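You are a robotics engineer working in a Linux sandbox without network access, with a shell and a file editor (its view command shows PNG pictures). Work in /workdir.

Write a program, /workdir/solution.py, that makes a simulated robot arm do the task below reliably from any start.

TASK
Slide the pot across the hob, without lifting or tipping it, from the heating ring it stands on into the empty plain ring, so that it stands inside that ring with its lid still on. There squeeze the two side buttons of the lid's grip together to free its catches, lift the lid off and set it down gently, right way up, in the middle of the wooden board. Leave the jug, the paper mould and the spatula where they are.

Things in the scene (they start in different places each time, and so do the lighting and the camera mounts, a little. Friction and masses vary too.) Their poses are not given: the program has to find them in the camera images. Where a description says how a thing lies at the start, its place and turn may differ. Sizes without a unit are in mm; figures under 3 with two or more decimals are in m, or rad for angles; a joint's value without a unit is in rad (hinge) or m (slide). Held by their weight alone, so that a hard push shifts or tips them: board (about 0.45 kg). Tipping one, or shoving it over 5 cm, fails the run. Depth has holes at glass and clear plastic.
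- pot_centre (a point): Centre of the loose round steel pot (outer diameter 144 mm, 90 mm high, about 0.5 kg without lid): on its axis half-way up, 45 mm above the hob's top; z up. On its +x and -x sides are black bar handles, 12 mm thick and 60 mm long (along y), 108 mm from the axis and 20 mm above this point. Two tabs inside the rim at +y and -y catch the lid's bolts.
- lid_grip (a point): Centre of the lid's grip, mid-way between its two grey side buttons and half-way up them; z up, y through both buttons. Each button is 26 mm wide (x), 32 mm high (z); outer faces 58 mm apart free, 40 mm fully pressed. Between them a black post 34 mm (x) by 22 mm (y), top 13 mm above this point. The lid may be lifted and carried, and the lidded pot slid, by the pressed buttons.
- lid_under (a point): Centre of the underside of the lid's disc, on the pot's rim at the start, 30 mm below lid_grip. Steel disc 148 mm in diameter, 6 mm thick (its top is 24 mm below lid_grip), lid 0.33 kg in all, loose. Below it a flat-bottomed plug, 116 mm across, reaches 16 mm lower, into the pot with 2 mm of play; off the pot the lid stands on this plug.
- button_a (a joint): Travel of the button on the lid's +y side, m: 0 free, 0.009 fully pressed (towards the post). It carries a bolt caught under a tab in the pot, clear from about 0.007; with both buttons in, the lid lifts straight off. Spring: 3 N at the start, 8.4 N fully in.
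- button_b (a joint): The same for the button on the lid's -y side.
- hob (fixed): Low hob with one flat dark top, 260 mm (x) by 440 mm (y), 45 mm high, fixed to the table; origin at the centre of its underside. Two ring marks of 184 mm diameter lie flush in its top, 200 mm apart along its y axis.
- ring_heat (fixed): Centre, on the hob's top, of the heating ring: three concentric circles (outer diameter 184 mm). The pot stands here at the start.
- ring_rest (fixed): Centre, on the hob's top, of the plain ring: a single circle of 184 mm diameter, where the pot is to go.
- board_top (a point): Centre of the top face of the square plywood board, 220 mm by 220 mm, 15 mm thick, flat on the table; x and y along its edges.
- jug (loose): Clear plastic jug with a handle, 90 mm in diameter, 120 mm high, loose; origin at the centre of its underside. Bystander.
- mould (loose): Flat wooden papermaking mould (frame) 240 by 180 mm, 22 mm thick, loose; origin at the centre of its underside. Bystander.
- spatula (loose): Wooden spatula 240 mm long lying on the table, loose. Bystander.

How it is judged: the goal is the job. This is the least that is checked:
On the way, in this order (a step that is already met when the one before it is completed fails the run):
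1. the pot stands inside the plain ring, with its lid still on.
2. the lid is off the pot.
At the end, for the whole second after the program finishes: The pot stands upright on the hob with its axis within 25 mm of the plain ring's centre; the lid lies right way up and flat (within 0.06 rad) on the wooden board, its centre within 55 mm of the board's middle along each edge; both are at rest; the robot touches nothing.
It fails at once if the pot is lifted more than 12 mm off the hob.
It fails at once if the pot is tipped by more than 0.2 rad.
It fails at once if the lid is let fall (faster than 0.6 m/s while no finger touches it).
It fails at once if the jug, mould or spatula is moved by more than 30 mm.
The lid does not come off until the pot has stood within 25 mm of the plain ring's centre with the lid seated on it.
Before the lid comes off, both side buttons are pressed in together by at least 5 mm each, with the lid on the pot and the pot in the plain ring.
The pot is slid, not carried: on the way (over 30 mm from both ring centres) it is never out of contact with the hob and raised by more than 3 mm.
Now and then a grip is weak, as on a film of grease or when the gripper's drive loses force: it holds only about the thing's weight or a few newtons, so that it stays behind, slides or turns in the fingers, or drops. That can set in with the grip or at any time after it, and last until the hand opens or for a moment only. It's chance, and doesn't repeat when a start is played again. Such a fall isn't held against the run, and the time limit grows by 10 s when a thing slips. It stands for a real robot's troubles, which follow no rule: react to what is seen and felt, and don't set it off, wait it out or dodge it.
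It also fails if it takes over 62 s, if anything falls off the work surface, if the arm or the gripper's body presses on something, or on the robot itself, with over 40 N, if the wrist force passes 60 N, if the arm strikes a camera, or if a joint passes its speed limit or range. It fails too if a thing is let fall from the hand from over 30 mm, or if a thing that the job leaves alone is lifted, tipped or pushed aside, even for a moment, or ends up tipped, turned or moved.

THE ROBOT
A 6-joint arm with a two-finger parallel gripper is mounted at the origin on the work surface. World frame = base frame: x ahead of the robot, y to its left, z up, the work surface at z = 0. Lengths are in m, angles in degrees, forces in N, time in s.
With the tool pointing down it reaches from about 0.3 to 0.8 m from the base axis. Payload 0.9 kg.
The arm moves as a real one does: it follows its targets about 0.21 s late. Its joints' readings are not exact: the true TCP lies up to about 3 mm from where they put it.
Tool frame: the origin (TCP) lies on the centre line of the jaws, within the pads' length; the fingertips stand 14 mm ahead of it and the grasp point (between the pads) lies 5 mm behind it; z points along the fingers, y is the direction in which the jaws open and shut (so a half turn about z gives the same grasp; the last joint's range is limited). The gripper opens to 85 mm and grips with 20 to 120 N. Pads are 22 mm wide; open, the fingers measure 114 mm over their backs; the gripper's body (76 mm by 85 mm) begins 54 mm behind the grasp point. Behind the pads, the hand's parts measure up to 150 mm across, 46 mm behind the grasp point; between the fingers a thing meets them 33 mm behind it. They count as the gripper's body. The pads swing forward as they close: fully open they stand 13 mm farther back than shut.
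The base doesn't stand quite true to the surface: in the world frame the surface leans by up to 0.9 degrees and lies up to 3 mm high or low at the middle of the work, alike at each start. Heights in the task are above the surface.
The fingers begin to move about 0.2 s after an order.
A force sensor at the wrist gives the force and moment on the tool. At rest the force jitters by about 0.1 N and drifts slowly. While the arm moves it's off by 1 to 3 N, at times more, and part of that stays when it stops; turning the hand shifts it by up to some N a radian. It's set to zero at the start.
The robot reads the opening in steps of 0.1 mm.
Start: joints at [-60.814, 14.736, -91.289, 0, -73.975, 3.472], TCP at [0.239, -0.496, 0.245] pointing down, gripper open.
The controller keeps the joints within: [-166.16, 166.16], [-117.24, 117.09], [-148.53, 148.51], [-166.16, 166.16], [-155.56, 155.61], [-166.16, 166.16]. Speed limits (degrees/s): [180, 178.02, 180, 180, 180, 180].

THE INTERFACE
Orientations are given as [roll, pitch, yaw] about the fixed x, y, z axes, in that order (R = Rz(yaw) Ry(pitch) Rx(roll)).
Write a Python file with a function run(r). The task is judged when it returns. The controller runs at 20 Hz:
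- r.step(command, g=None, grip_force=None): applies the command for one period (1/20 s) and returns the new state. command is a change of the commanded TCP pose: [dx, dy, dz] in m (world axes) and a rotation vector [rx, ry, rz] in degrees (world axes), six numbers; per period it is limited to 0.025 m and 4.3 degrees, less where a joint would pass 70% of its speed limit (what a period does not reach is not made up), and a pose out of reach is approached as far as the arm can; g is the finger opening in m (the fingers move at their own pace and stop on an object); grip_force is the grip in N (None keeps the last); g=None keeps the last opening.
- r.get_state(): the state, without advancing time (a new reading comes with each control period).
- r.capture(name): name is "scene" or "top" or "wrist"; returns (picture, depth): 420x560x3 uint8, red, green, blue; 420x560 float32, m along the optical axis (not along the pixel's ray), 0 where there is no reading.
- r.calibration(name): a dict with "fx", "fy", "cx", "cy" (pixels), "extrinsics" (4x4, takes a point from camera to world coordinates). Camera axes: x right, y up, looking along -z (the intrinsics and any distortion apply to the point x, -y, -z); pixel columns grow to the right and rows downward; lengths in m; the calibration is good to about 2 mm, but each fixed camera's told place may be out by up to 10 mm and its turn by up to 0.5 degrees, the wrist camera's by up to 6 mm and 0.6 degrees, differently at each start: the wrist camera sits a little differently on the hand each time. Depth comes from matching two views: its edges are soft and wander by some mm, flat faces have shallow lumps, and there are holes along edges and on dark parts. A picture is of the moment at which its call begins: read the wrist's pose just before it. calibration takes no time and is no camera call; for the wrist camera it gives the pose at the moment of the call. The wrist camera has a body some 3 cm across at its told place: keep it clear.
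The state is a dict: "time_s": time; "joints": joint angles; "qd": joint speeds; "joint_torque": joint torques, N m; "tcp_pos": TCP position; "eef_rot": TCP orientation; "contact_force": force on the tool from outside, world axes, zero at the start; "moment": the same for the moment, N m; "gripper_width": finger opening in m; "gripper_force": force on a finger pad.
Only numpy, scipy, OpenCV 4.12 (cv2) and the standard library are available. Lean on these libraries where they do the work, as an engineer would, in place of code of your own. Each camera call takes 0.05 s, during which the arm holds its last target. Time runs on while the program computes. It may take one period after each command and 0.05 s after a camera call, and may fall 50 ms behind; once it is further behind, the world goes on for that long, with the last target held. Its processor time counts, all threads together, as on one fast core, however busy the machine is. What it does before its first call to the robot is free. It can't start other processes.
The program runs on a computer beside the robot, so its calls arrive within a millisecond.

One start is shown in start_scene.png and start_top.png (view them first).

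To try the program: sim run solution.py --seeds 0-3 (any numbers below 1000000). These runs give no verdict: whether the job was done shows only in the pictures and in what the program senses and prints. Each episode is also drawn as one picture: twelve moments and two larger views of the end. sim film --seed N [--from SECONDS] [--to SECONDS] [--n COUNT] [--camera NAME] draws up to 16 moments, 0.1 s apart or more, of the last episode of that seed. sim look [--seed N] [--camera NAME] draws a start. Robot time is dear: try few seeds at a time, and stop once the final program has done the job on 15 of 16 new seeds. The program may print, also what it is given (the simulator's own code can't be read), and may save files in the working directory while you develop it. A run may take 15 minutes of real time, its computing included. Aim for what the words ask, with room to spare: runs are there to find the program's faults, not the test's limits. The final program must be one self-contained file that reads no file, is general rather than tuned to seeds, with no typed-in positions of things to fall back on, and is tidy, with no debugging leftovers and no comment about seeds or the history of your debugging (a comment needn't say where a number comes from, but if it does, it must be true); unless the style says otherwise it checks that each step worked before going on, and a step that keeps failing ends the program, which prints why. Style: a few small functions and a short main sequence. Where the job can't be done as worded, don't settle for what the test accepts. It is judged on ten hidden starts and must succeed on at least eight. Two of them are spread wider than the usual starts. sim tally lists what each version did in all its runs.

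View /workdir/start_scene.png

View /workdir/start_top.png

```bash
cd /workdir; ls -la; sim --help; sim run --help; sim look --help; sim film --help; python3 -V; nproc
```

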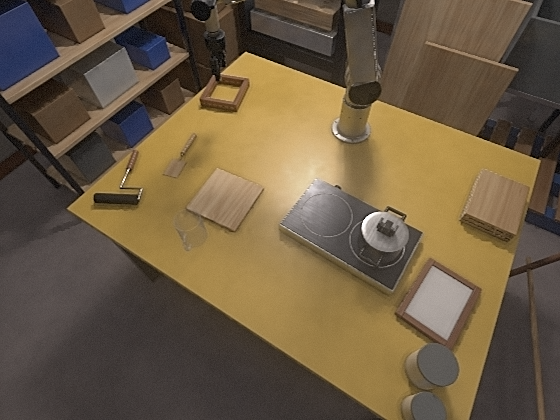

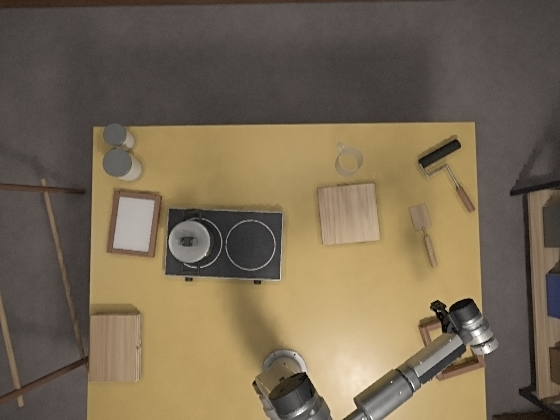

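```text
total 656
drwxr-xr-x  3 agent agent   4096 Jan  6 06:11 .
drwxr-xr-x 23 root  root    4096 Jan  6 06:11 ..
drwxr-xr-x  2 agent agent   4096 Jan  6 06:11 pics
-rw-r--r--  1 agent agent 362049 Jan  1  1970 start_scene.png
-rw-r--r--  1 agent agent 294896 Jan  1  1970 start_top.png
usage: sim [-h] {run,look,film,tally} ...

positional arguments:
  {run,look,film,tally}

options:
  -h, --help            show this help message and exit
usage: sim run [-h] [--seeds SEEDS] [--film] program

positional arguments:
  program

options:
  -h, --help     show this help message and exit
  --seeds SEEDS
  --film
usage: sim look [-h] [--seed SEED] [--camera CAMERA]

options:
  -h, --help       show this help message and exit
  --seed SEED
  --camera CAMERA
usage: sim film [-h] [--seed SEED] [--from START] [--to STOP] [--n N]
                [--camera CAMERA]

options:
  -h, --help       show this help message and exit
  --seed SEED
  --from START
  --to STOP
  --n N
  --camera CAMERA
Python 3.13.15
4
```

```bash
cd /workdir; for s in 1 2 3 4 5 6; do sim look --seed $s --camera top; done; sim look --seed 1 --camera wrist; ls pics; sim tally
```

```text
picture: /workdir/pics/look_1.png
picture: /workdir/pics/look_2.png
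picture: /workdir/pics/look_3.png
picture: /workdir/pics/look_4.png
picture: /workdir/pics/look_5.png
picture: /workdir/pics/look_6.png
picture: /workdir/pics/look_7.png
look_1.png
look_2.png
look_3.png
look_4.png
look_5.png
look_6.png
look_7.png
no runs yet
```

```bash
cd /workdir; python3 -c "
import cv2,numpy as np
im=[cv2.imread(f'pics/look_{i}.png') for i in range(1,8)]
print([i.shape for i in im])
cv2.imwrite('m.png',np.vstack([np.hstack(im[:3]),np.hstack(im[3:6])]))"
```

View /workdir/m.png

View /workdir/pics/look_7.png

```text
[(420, 560, 3), (420, 560, 3), (420, 560, 3), (420, 560, 3), (420, 560, 3), (420, 560, 3), (420, 560, 3)]
```

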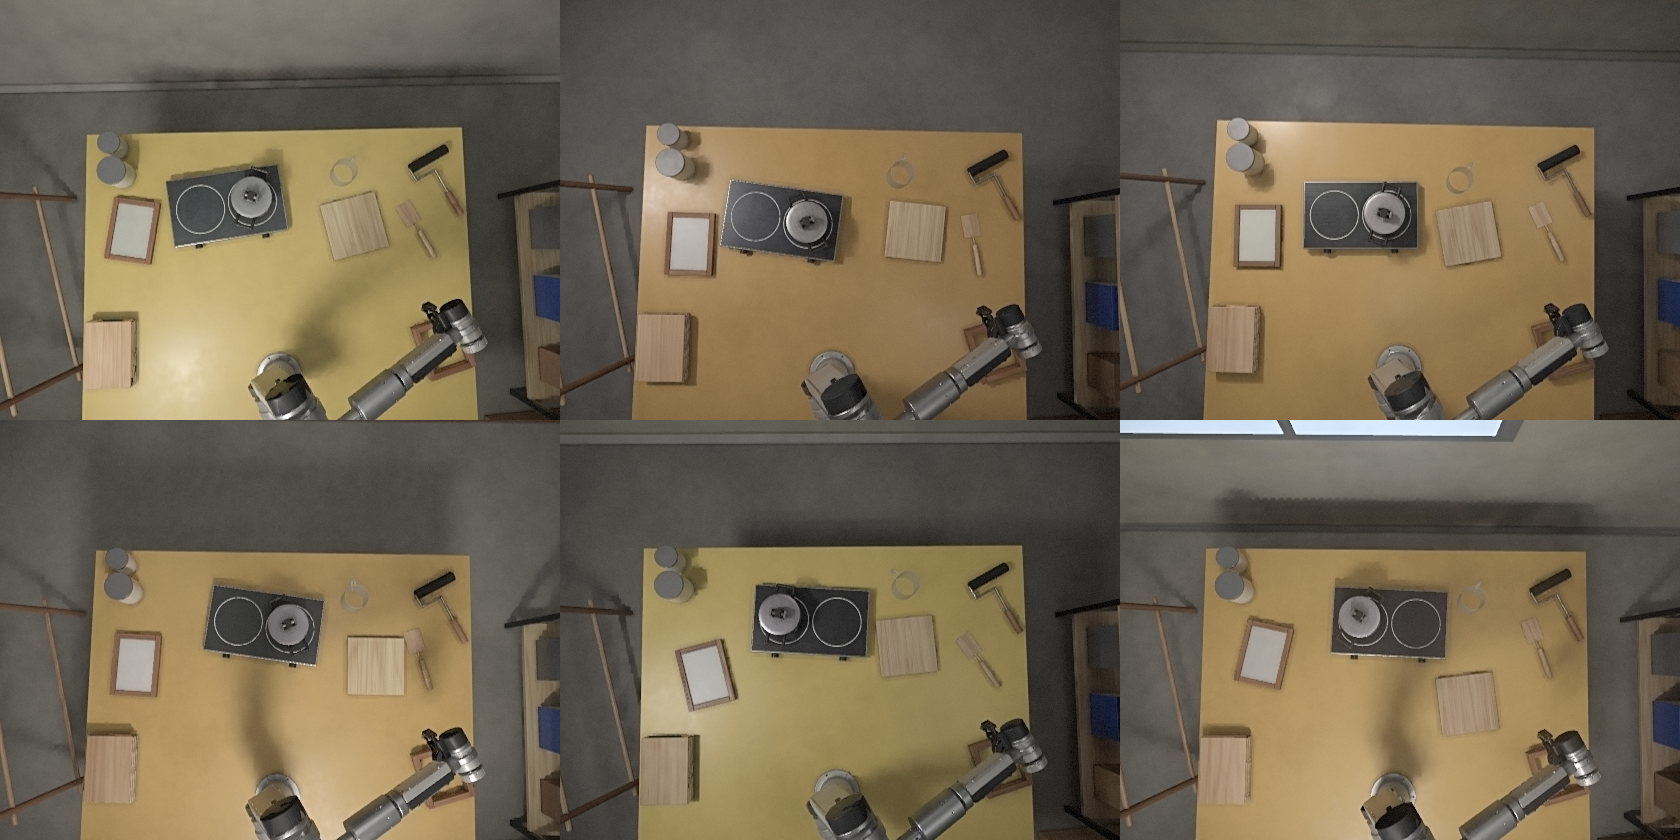

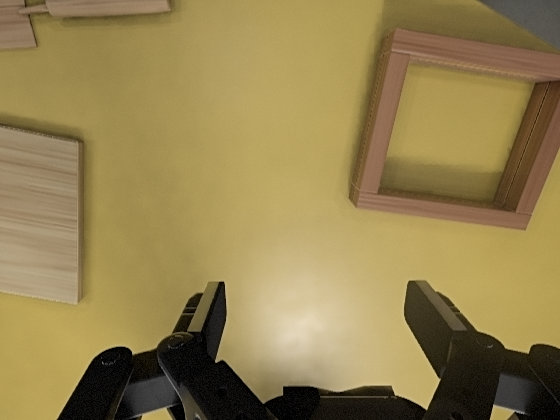

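```bash
cd /workdir; mkdir -p d; cat > rec0.py <<'E'
import pickle, numpy as np, time, os
def run(r):
    out={'s':r.get_state()}
    for n in ('top','scene','wrist'):
        out[n]=[(r.calibration(n),)+tuple(r.capture(n)) for _ in range(3)]
        print(n,out[n][0][0])
    print(out['s'])
    k=len(os.listdir('d'))
    pickle.dump(out,open(f'd/r0_{k}.pkl','wb'))
E
sim run rec0.py --seeds 1; ls d
```

```text
seed 1: ran (1.75 s)
  peaks (forces smoothed over 0.04 s; joint_speed as a share of its limit): {'wrist_N': 0.02, 'joint_speed': 0.0}
  printed:
    top {'fx': 401.0680110851079, 'fy': 401.0680110851079, 'cx': 280.54492151909267, 'cy': 214.17852715148882, 'extrinsics': array([[-0.01999774,  0.99694094, -0.07555691,  0.48669359],
           [-0.99974698, -0.02071798, -0.0087606 , -0.01549735],
           [-0.01029919,  0.0753626 ,  0.99710301,  1.56520638],
           [ 0.        ,  0.        ,  0.        ,  1.        ]])}
    scene {'fx': 335.715147030294, 'fy': 335.715147030294, 'cx': 280.0828822138788, 'cy': 212.61114871449556, 'extrinsics': array([[-0.56427178, -0.69961819,  0.43832836,  1.07648231],
           [ 0.82554061, -0.48389973,  0.29038553,  0.32075559],
           [ 0.00894797,  0.52571422,  0.85061419,  1.03693645],
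           [ 0.        ,  0.        ,  0.        ,  1.        ]])}
    wrist {'fx': 312.6235560084225, 'fy': 312.6235560084225, 'cx': 283.5559444427099, 'cy': 213.92808906276875, 'extrinsics': array([[-9.01057655e-01,  4.10429111e-01,  1.40153659e-01,
             2.91099731e-01],
           [-4.33699110e-01, -8.53031324e-01, -2.90245831e-01,
            -5.61660882e-01],
           [ 4.30122926e-04, -3.22312744e-01,  9.46633144e-01,
             3.73499127e-01],
           [ 0.00000000e+00,  0.00000000e+00,  0.00000000e+00,
             1.00000000e+00]])}
    {'time_s': 0.0, 'joints': array([-6.08135811e+01,  1.47626483e+01, -9.13277011e+01,  3.88044657e-03,
           -7.39745671e+01,  3.47219326e+00]), 'qd': array([-0.02083912,  0.0240429 , -0.15449823,  0.0022563 ,  0.14045948,
            0.1407054 ]), 'joint_torque': array([ -0.06347504, -20.50146882,  12.905101  ,  -0.60319163,
             0.02675846,   0.02498761]), 'tcp_pos': array([ 0.23852378, -0.49527278,  0.244736  ]), 'eef_rot': array([ 1.79999790e+02,  6.50232068e-02, -6.42868478e+01]), 'contact_force': array([0., 0., 0.]), 'moment': array([0.01057133, 0.00704715, 0.00398339]), 'gripper_force': 0.0, 'gripper_width': 0.085374}
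1 run
r0_0.pkl
```

```bash
cd /workdir; cat > an.py <<'E'
import pickle,numpy as np,cv2
def cloud(cal,d):
    v,u=np.mgrid[:420,:560]
    p=np.stack([(u-cal['cx'])/cal['fx']*d,-(v-cal['cy'])/cal['fy']*d,-d],-1)
    E=cal['extrinsics'];return p@E[:3,:3].T+E[:3,3]
def col(z,lo,hi,d):
    c=cv2.applyColorMap(np.clip((z-lo)/(hi-lo)*255,0,255).astype('u1'),cv2.COLORMAP_TURBO);c[d==0]=0;return c
E
python3 -c "
from an import *
o=pickle.load(open('d/r0_0.pkl','rb'))
rows=[]
for n in ('top','scene'):
    cal,im,d=o[n][0];P=cloud(cal,d)
    rows.append(np.hstack([im[...,::-1],col(P[...,2],-.02,.06,d),col(P[...,2],0,.2,d)]))
    print(np.std((o[n][0][2]-o[n][1][2])[260:330,150:240]), P[260:330,150:240,2].std())
cv2.imwrite('m.png',np.vstack(rows))
cal,im,d=o['top'][0];P=cloud(cal,d)
cv2.imwrite('m2.png',cv2.resize(np.vstack([im[130:290,90:450,::-1],col(P[...,2],-.02,.06,d)[130:290,90:450],col(P[...,2],0,.2,d)[130:290,90:450]]),None,fx=3,fy=3))
"
```

View /workdir/m.png

View /workdir/m2.png

```text
0.12966745 0.09444429381289911
0.2785591 0.47652405606530374
```

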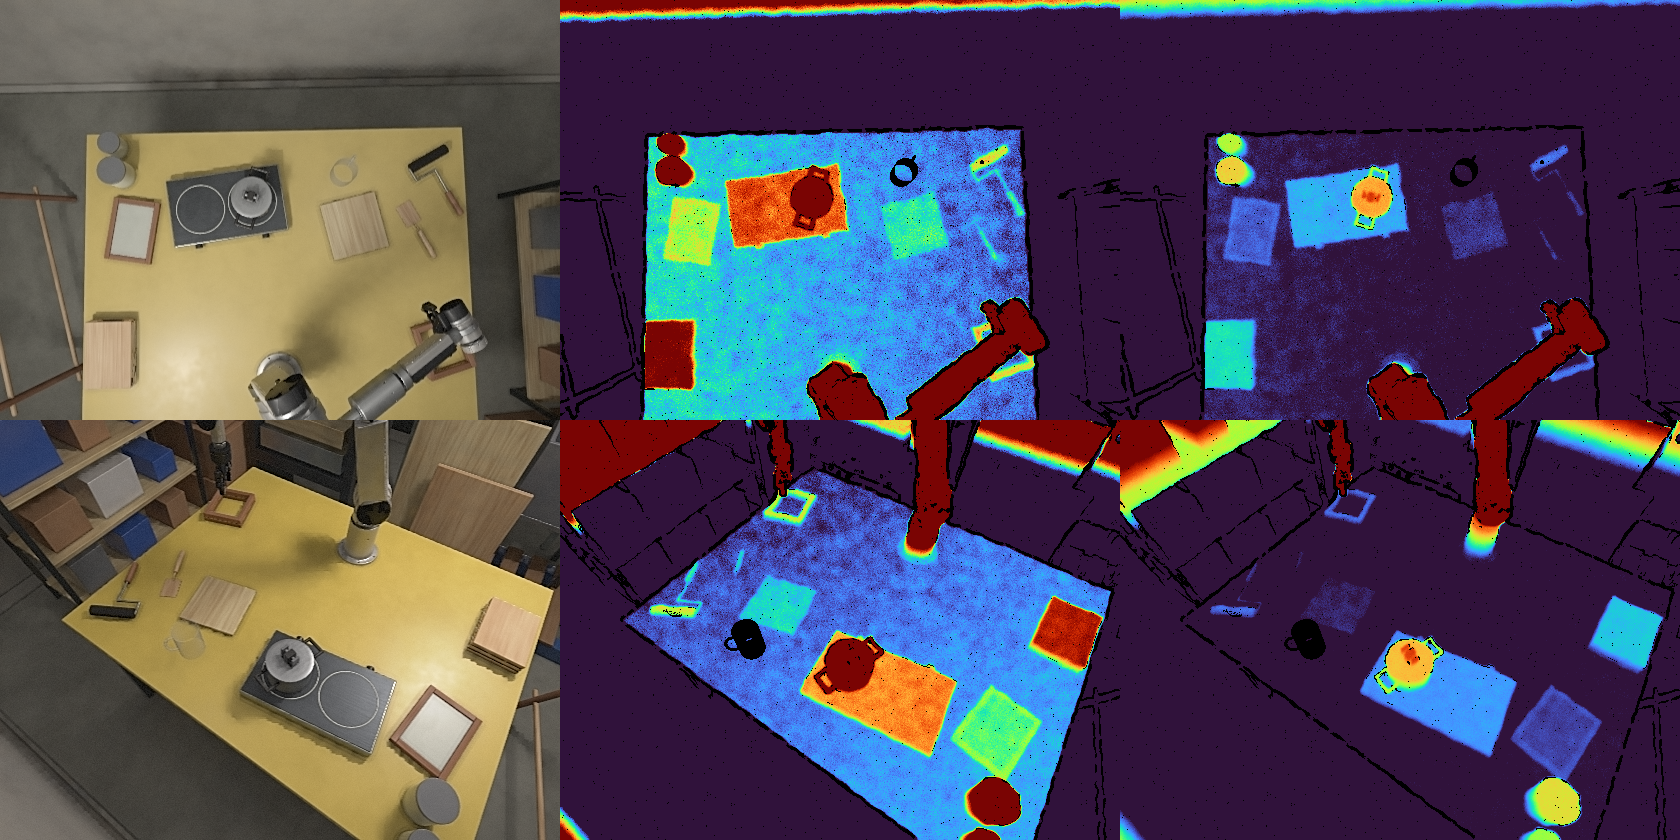

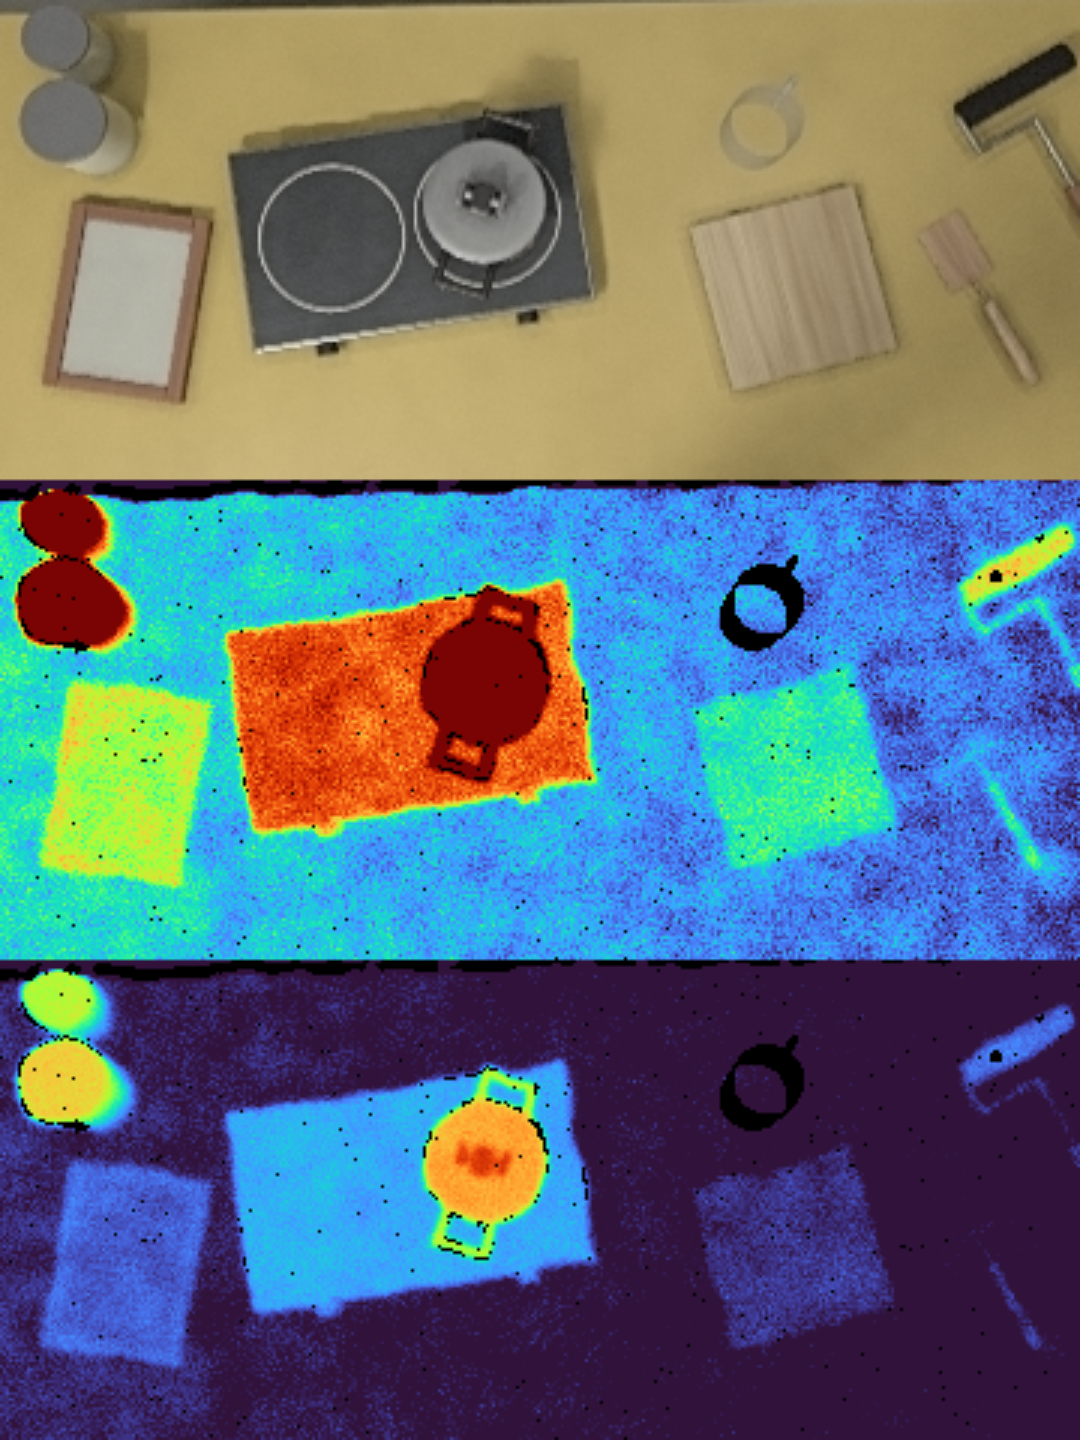

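```bash
cd /workdir; cat > lib.py <<'E'
import cv2
import numpy as np
from scipy.spatial.transform import Rotation
cv2.setNumThreads(1)
DT=0.05
def cloud(cal,d):
    v,u=np.nonzero(d>0); d=d[v,u]
    p=np.stack([(u-cal['cx'])/cal['fx']*d,(cal['cy']-v)/cal['fy']*d,-d],-1)
    E=cal['extrinsics'];return p@E[:3,:3].T+E[:3,3]
def fit_plane(p,bands):
    A=np.c_[p[:,:2],np.ones(len(p))]; c=np.array([0,0,np.median(p[:,2])])
    for b in bands:
        k=abs(p[:,2]-A@c)<b; c=np.linalg.lstsq(A[k],p[k,2],rcond=None)[0]
    return c
CELL=0.005; ORG=np.array([0.1,-0.8]); SH=(170,320)
def hmap(p):
    p=p[(abs(p[:,1])<0.8)&(p[:,0]>0.1)&(p[:,0]<0.95)&(p[:,2]>-0.04)]
    c=fit_plane(p[p[:,2]<0.04][::5],(0.02,0.01,0.006,0.005))
    h=p[:,2]-p[:,:2]@c[:2]-c[2]
    ij=((p[:,:2]-ORG)/CELL).astype(int); k=np.ravel_multi_index(ij.T,SH,mode='clip')
    n=np.bincount(k,minlength=SH[0]*SH[1]); s=np.bincount(k,h,SH[0]*SH[1])
    with np.errstate(invalid='ignore'): return (s/n).reshape(SH),c
def match(H,lo,hi,size,angles):
    m=np.where(np.isnan(H),0,np.where((H>lo)&(H<hi),1,-1)).astype('f4')
    best=(-9,)
    n=int(np.hypot(*size)/2/CELL)+5
    X,Y=np.mgrid[-n:n+1,-n:n+1]*CELL
    for a in angles:
        d=np.maximum(abs(X*np.cos(a)+Y*np.sin(a))-size[0]/2,abs(Y*np.cos(a)-X*np.sin(a))-size[1]/2)
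        K=(np.clip(-d/CELL*2,-1,1)*(d<0.02)).astype('f4')
        s=cv2.filter2D(m,-1,K/abs(K).sum(),borderType=cv2.BORDER_CONSTANT)
        ij=np.unravel_index(s.argmax(),SH)
        if s[ij]>best[0]: best=(s[ij],ORG+(np.array(ij)+.5)*CELL,a)
    return best
def down(yaw): return Rotation.from_euler('xyz',[np.pi,0,yaw])
class Arm:
    def __init__(s,r):
        s.r=r; s.s=r.get_state(); s.p=s.s['tcp_pos'].copy(); s.R=Rotation.from_euler('xyz',s.s['eef_rot'],degrees=True); s.log=[]
    def go(s,p,R=None,**k):
        R=s.R if R is None else R
        s.s=s.r.step(np.r_[p-s.p,(R*s.R.inv()).as_rotvec(degrees=True)],**k); s.p=np.array(p,float); s.R=R; s.log.append(dict(s.s,cmd=s.p.copy()))
    def wait(s,t,**k):
        for _ in range(round(t/DT)): s.go(s.p,**k)
    def move(s,p,R=None,v=0.25):
        R=s.R if R is None else R
        p0,R0=s.p,s.R; w=(R*R0.inv()).as_rotvec()
        n=int(max(np.linalg.norm(p-p0)/v,np.linalg.norm(w)/0.8,0.25)*1.5/DT)+1
        for i in range(1,n+1):
            t=i/n;t=t*t*(3-2*t); s.go(p0+(p-p0)*t,Rotation.from_rotvec(w*t)*R0)
E
cat > rec1.py <<'E'
import pickle,os,sys
exec(open('/workdir/lib.py').read())
def run(r):
    a=Arm(r); out={}
    def snap(k,n='wrist'):
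        out[k]=(r.get_state(),r.calibration(n))+tuple(r.capture(n))
    snap('top','top'); 
    p=cloud(out['top'][1],out['top'][3]); H,c=hmap(p)
    hob=match(H,0.033,0.2,(.26,.44),np.radians(np.arange(-90,90,3)))
    lid=match(H,0.13,0.19,(.13,.13),[0])
    print(hob,lid,c)
    a.move(np.r_[hob[1]-[0.03,0],0.31],down(0)); a.wait(.5); snap('hob')
    a.move(np.r_[lid[1]-[0.03,0],0.25]); a.wait(.5); snap('pot1')
    a.move(np.r_[lid[1],0.215]); a.wait(.5); snap('pot2')
    a.move(np.r_[lid[1],0.25],down(np.pi/2)); a.wait(.5); snap('pot3')
    a.wait(1,g=0); snap('shut')
    out['log']=a.log
    pickle.dump(out,open(f'd/r1_{len(os.listdir("d"))}.pkl','wb'))
E
python3 -c "
from lib import *
import pickle,time
o=pickle.load(open('d/r0_0.pkl','rb'));cal,im,d=o['top'][0]
t=time.time();H,c=hmap(cloud(cal,d));print(c,np.isnan(H[40:120,60:260]).mean())
print(match(H,0.033,0.2,(.26,.44),np.radians(np.arange(-90,90,3))),match(H,0.13,0.19,(.13,.13),[0]),match(H,0.008,0.021,(.22,.22),np.radians(np.arange(-45,45,3))),time.time()-t)
" && sim run rec1.py --seeds 2; ls d
```

```text
[-0.00030003  0.0120297  -0.00271081] 0.0186875
(np.float32(0.9065139), array([0.6425, 0.2075]), np.float64(0.15707963267948966)) (np.float32(0.7979696), array([0.6625, 0.1025]), 0) (np.float32(0.83374965), array([ 0.5575, -0.2875]), np.float64(0.2617993877991494)) 0.7327468395233154
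seed 2: ran (13.45 s, 0.1 s of it while the program computed)
  peaks (forces smoothed over 0.04 s; joint_speed as a share of its limit): {'wrist_N': 0.97, 'joint_speed': 0.25}
  printed:
    (np.float32(0.897124), array([0.5875, 0.2025]), np.float64(-0.10471975511965978)) (np.float32(0.7685279), array([0.5775, 0.1025]), 0) [0.0055831  0.00668239 0.00832362]
seed 2 drawn, picture: /workdir/pics/film_2_2.png
1 run
r0_0.pkl
r1_1.pkl
```

```bash
cd /workdir; python3 -c "
from an import *
o=pickle.load(open('d/r1_1.pkl','rb'))
rows=[]
for n in ('hob','pot1','pot2','shut'):
    s,cal,im,d=o[n];P=cloud(cal,d);print(s['tcp_pos'],s['eef_rot'])
    rows.append(np.hstack([im[...,::-1],col(P[...,2],0,.2,d),col(P[...,2],.13,.19,d)]))
cv2.imwrite('m.png',np.vstack(rows))
for l in o['log'][::6]: print(round(l['time_s'],2),l['cmd'].round(4),((l['tcp_pos']-l['cmd'])*1e3).round(1),l['contact_force'].round(1),l['gripper_width'])
"
```

View /workdir/m.png

```text
[0.55759979 0.20207172 0.3106588 ] [-1.79994277e+02 -7.25407307e-02 -1.47901986e-02]
[0.54768988 0.10282293 0.25068185] [ 1.79992593e+02 -6.46402580e-02  5.07448515e-02]
[0.57748045 0.10223283 0.21616707] [-1.79997964e+02 -1.06749948e-01  8.41312784e-03]
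[0.57762652 0.10222074 0.25052065] [-1.79998887e+02 -7.91013254e-02  8.99900924e+01]
0.2 [ 0.2386 -0.495   0.2448] [-0.1 -0.2 -0. ] [-0.1 -0.1 -0.2] 0.085374
0.5 [ 0.2437 -0.484   0.2458] [-4.3 -9.3 -1.1] [-0.2 -0.5 -0. ] 0.085374
0.8 [ 0.2555 -0.4582  0.2482] [ -8.  -17.7  -1.2] [-0.3 -0.4  0.5] 0.085374
1.1 [ 0.273  -0.4198  0.2518] [-11.3 -25.6  -1.7] [-0.1 -0.6  0.1] 0.085374
1.4 [ 0.2953 -0.3711  0.2563] [-13.9 -32.4  -2.2] [ 0.5 -0.9 -0.9] 0.085374
1.7 [ 0.3212 -0.3144  0.2617] [-15.5 -38.4  -2.6] [-0.1 -0.6 -0.5] 0.085374
2.0 [ 0.3498 -0.2518  0.2675] [-17.  -42.   -2.9] [-1.   0.6 -0.3] 0.085374
2.3 [ 0.38   -0.1857  0.2737] [-17.9 -44.2  -3.1] [ 0.6 -0.3  0.1] 0.085374
2.6 [ 0.4109 -0.1183  0.28  ] [-19.9 -44.3  -5. ] [ 0.2 -0.2 -0.1] 0.085374
2.9 [ 0.4413 -0.0518  0.2862] [-20.3 -43.6  -2.9] [-0.7  0.9 -0.5] 0.085374
3.2 [0.4702 0.0115 0.2921] [-19.6 -41.6  -2.6] [-0.5 -0.4  0.3] 0.085374
3.5 [0.4966 0.0694 0.2975] [-18.1 -37.9  -2. ] [-0.  -0.1  0.2] 0.085374
3.8 [0.5196 0.1196 0.3022] [-15.9 -32.6  -1.4] [0.1 0.7 1. ] 0.085374
4.1 [0.538  0.1598 0.306 ] [-13.1 -25.9  -0.6] [ 0.2 -0.4 -0.2] 0.085374
4.4 [0.5508 0.1879 0.3086] [ -8.2 -17.8  -0.9] [ 0.   0.2 -0.1] 0.085374
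4.7 [0.5571 0.2015 0.3099] [-3.6 -8.3 -0.3] [ 0.2 -0.4  0.5] 0.085374
5.0 [0.5575 0.2025 0.31  ] [-0.3 -0.9  0.4] [ 0.   0.2 -0.4] 0.085374
5.3 [0.5575 0.2025 0.31  ] [ 0.1 -0.4  0.7] [-0.   0.1 -0.1] 0.085374
5.65 [0.554  0.1673 0.2889] [ 2.9 29.  15.2] [ 0.1  1.2 -0.1] 0.085374
5.95 [0.5485 0.1129 0.2562] [ 3.8 34.3 19.7] [-0.2 -0.  -0.6] 0.085374
6.25 [0.5475 0.1025 0.25  ] [0.7 4.7 3. ] [ 0.2 -0.9 -0.3] 0.085374
6.55 [0.5475 0.1025 0.25  ] [0.2 0.4 0.7] [-0.  -0.1 -0.2] 0.085374
6.9 [0.568  0.1025 0.2261] [-17.4  -0.4  21.5] [-1.  -0.1  0.7] 0.085374
7.2 [0.5775 0.1025 0.215 ] [-4.4 -0.7  3.2] [-0.1  0.  -0.4] 0.085374
7.5 [0.5775 0.1025 0.215 ] [-0.1 -0.3  1.2] [-0.2  0.3 -0. ] 0.085374
7.85 [0.5775 0.1025 0.2157] [ 0.2 -0.2  0.1] [-0.4  0.1 -0.2] 0.085374
8.15 [0.5775 0.1025 0.2182] [ 0.9 -0.  -1.6] [ 0.  -0.3  0.2] 0.085374
8.45 [0.5775 0.1025 0.222 ] [ 0.9 -0.1 -3.8] [ 0.8 -0.4 -0.4] 0.085374
8.75 [0.5775 0.1025 0.2268] [ 0.9 -0.4 -6.1] [ 0.5 -0.  -0.9] 0.085374
9.05 [0.5775 0.1025 0.2321] [ 0.9 -0.4 -6.5] [-0.1 -0.2  0.2] 0.085374
9.35 [0.5775 0.1025 0.2373] [ 1.  -0.5 -6.5] [0.4 0.5 0.6] 0.085374
9.65 [0.5775 0.1025 0.2422] [ 1.  -0.5 -6.2] [ 0.5 -0.4  0.3] 0.085374
9.95 [0.5775 0.1025 0.2462] [ 1.  -0.6 -5.6] [-0.3  0.  -0.3] 0.085374
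10.25 [0.5775 0.1025 0.249 ] [ 1.1 -0.6 -4.7] [-0.4 -0.7 -0.2] 0.085374
10.55 [0.5775 0.1025 0.25  ] [ 0.8 -0.7 -2.9] [-0.3  0.1 -0.3] 0.085374
10.85 [0.5775 0.1025 0.25  ] [ 0.4 -0.7  0.2] [-0.1 -0.3 -0.1] 0.085374
11.2 [0.5775 0.1025 0.25  ] [ 0.2 -0.4  0.5] [-0.1 -0.   0. ] 0.085374
11.5 [0.5775 0.1025 0.25  ] [ 0.2 -0.4  0.5] [-0.2 -0.4 -0. ] 0.059058
11.8 [0.5775 0.1025 0.25  ] [ 0.2 -0.4  0.5] [-0.3 -0.1 -0.2] 0.01224
12.1 [0.5775 0.1025 0.25  ] [ 0.1 -0.3  0.5] [ 0.  -0.3  0. ] 0.0
```

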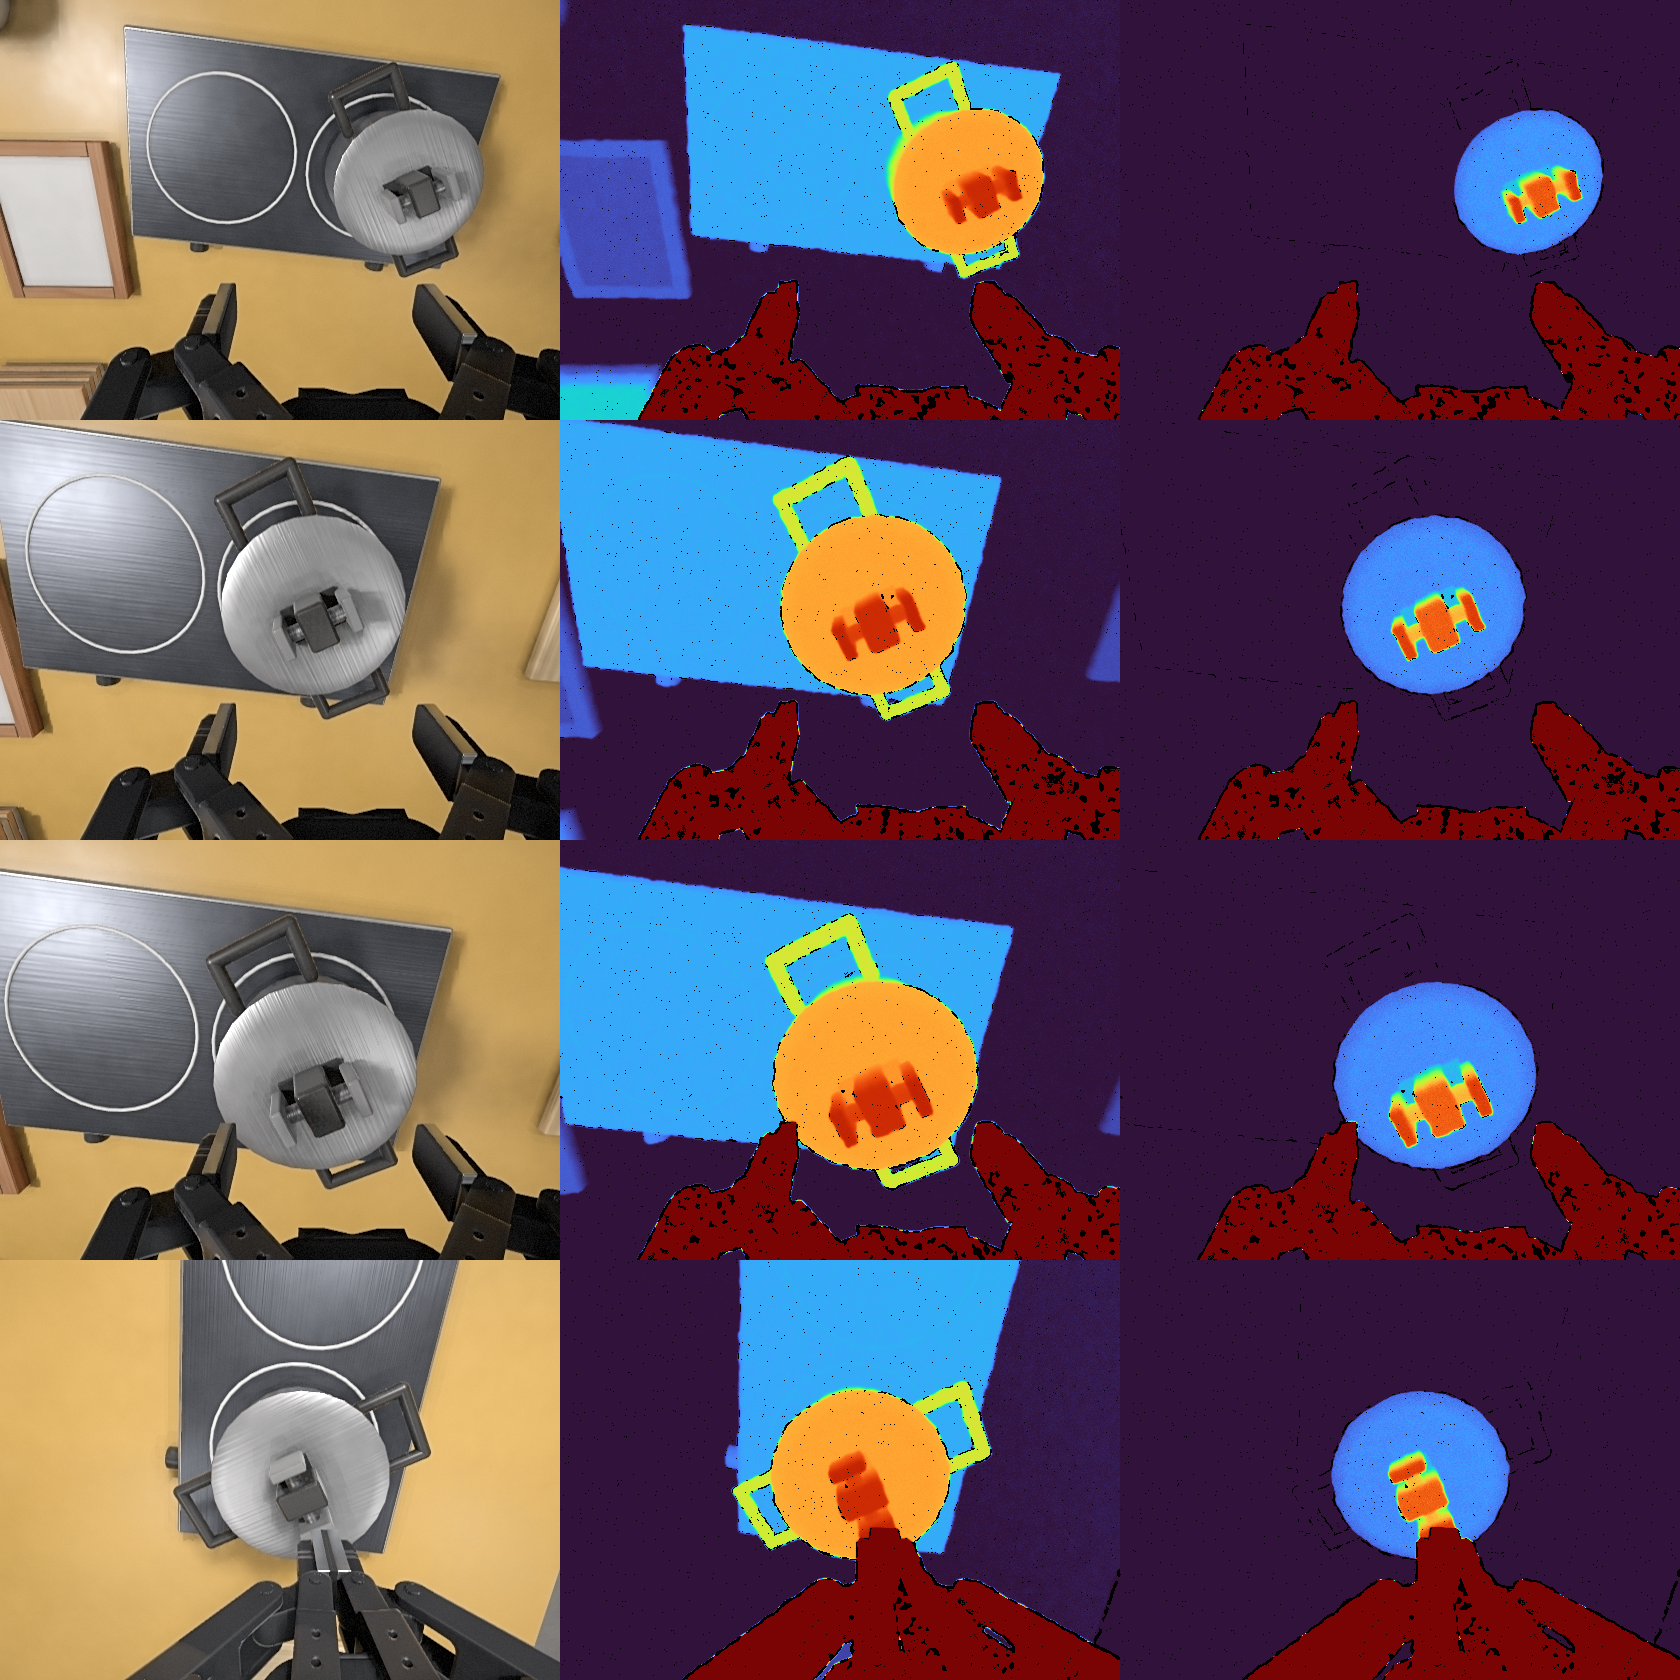

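```bash
cd /workdir; cat > a2.py <<'E'
from lib import *
import pickle
o=pickle.load(open('d/r1_1.pkl','rb'))
for n in ('hob','pot1','pot2','pot3'):
    s,cal,im,d=o[n];P=cloud(cal,d)
    q=P[(abs(P[:,2]-.142)<.008)&(np.linalg.norm(P[:,:2]-[.5775,.1025],axis=1)<.1)]
    c=fit_plane(q,(.004,.002,.0015)); h=P[:,2]-P[:,:2]@c[:2]-c[2]
    q=P[(abs(h)<.002)&(np.linalg.norm(P[:,:2]-[.5775,.1025],axis=1)<.1)]
    ce,rad=cv2.minEnclosingCircle(q[:,:2].astype('f4')*1000)
    g=P[(h>.033)&(h<.045)&(np.linalg.norm(P[:,:2]-np.array(ce)/1e3,axis=1)<.04)]
    w,V=np.linalg.eigh(np.cov(g[:,:2].T))
    hb=P[(abs(P[:,2]-.047)<.008)&(np.linalg.norm(P[:,:2]-[.5875,.2],axis=1)<.2)]; ch=fit_plane(hb,(.004,.002))
    print(n,c[:2].round(4),np.round(ce,1),round(rad,1),(np.array(ce)/1e3@c[:2]+c[2]).round(4),g.mean(0).round(4),np.degrees(np.arctan(V[1,0]/V[0,0])).round(1),cv2.minAreaRect(g[:,:2].astype('f4')*1000),ch.round(4),np.array(ce)/1e3@ch[:2]+ch[2])
ims=[]
for n in ('pot1','shut'):
    s,cal,im,d=o[n];P=cloud(cal,d)
    R=Rotation.from_euler('xyz',s['eef_rot'],degrees=True)
    T=R.inv().apply(P-s['tcp_pos'])*1e3; print(R.inv().apply(cal['extrinsics'][:3,3]-s['tcp_pos']))
    T=T[(T[:,2]<30)]
    row=[]
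    for a,b in ((1,2),(0,2),(1,0)):
        I=np.full((600,600,3),255,'u1')
        for k in range(-70,71,10):
            cv2.line(I,(300+4*k,0),(300+4*k,600),(0,0,255) if k==0 else (220,220,220));cv2.line(I,(0,300+4*k),(600,300+4*k),(0,0,255) if k==0 else (220,220,220))
        U=T if b==2 else T[T[:,2]>-20]
        uv=(U[:,[a,b]]*4+300).astype(int);uv=uv[(uv>=0).all(1)&(uv<600).all(1)];I[uv[:,1],uv[:,0]]=0;row.append(I)
    ims.append(np.hstack(row))
cv2.imwrite('m.png',np.vstack(ims))
E
python3 a2.py
```

View /workdir/m.png

```text
hob [ 0.     -0.0015] [567.1  98.5] 71.9 0.1412 [0.568  0.0993 0.1787] 24.7 ((566.7169799804688, 97.48677062988281), (33.77157974243164, 59.674720764160156), 24.918289184570312) [ 0.0023 -0.0018  0.0446] 0.04573337003542982
pot1 [ 0.0013 -0.0017] [566.4  97.9] 71.9 0.1406 [0.5675 0.0985 0.1783] 25.4 ((565.994384765625, 98.26553344726562), (34.50743865966797, 58.148258209228516), 26.462892532348633) [ 0.0024 -0.0015  0.0438] 0.0450504905867223
pot2 [ 0.0007 -0.0017] [566.8  98.5] 72.1 0.1405 [0.5683 0.0992 0.1782] 25.3 ((565.8917846679688, 99.06050109863281), (34.56865310668945, 59.18269348144531), 25.57237434387207) [ 0.0021 -0.0016  0.044 ] 0.045001045182536364
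pot3 [0.0075 0.0011] [564.8  90.7] 80.9 0.1405 [0.5719 0.0973 0.1781] 24.8 ((572.573486328125, 94.69525146484375), (33.397762298583984, 60.63158416748047), 23.791473388671875) [0.0078 0.0028 0.0403] 0.044991241426951864
[ 0.08248329 -0.01856291 -0.12885882]
[ 0.08248133 -0.01856421 -0.12885468]
```

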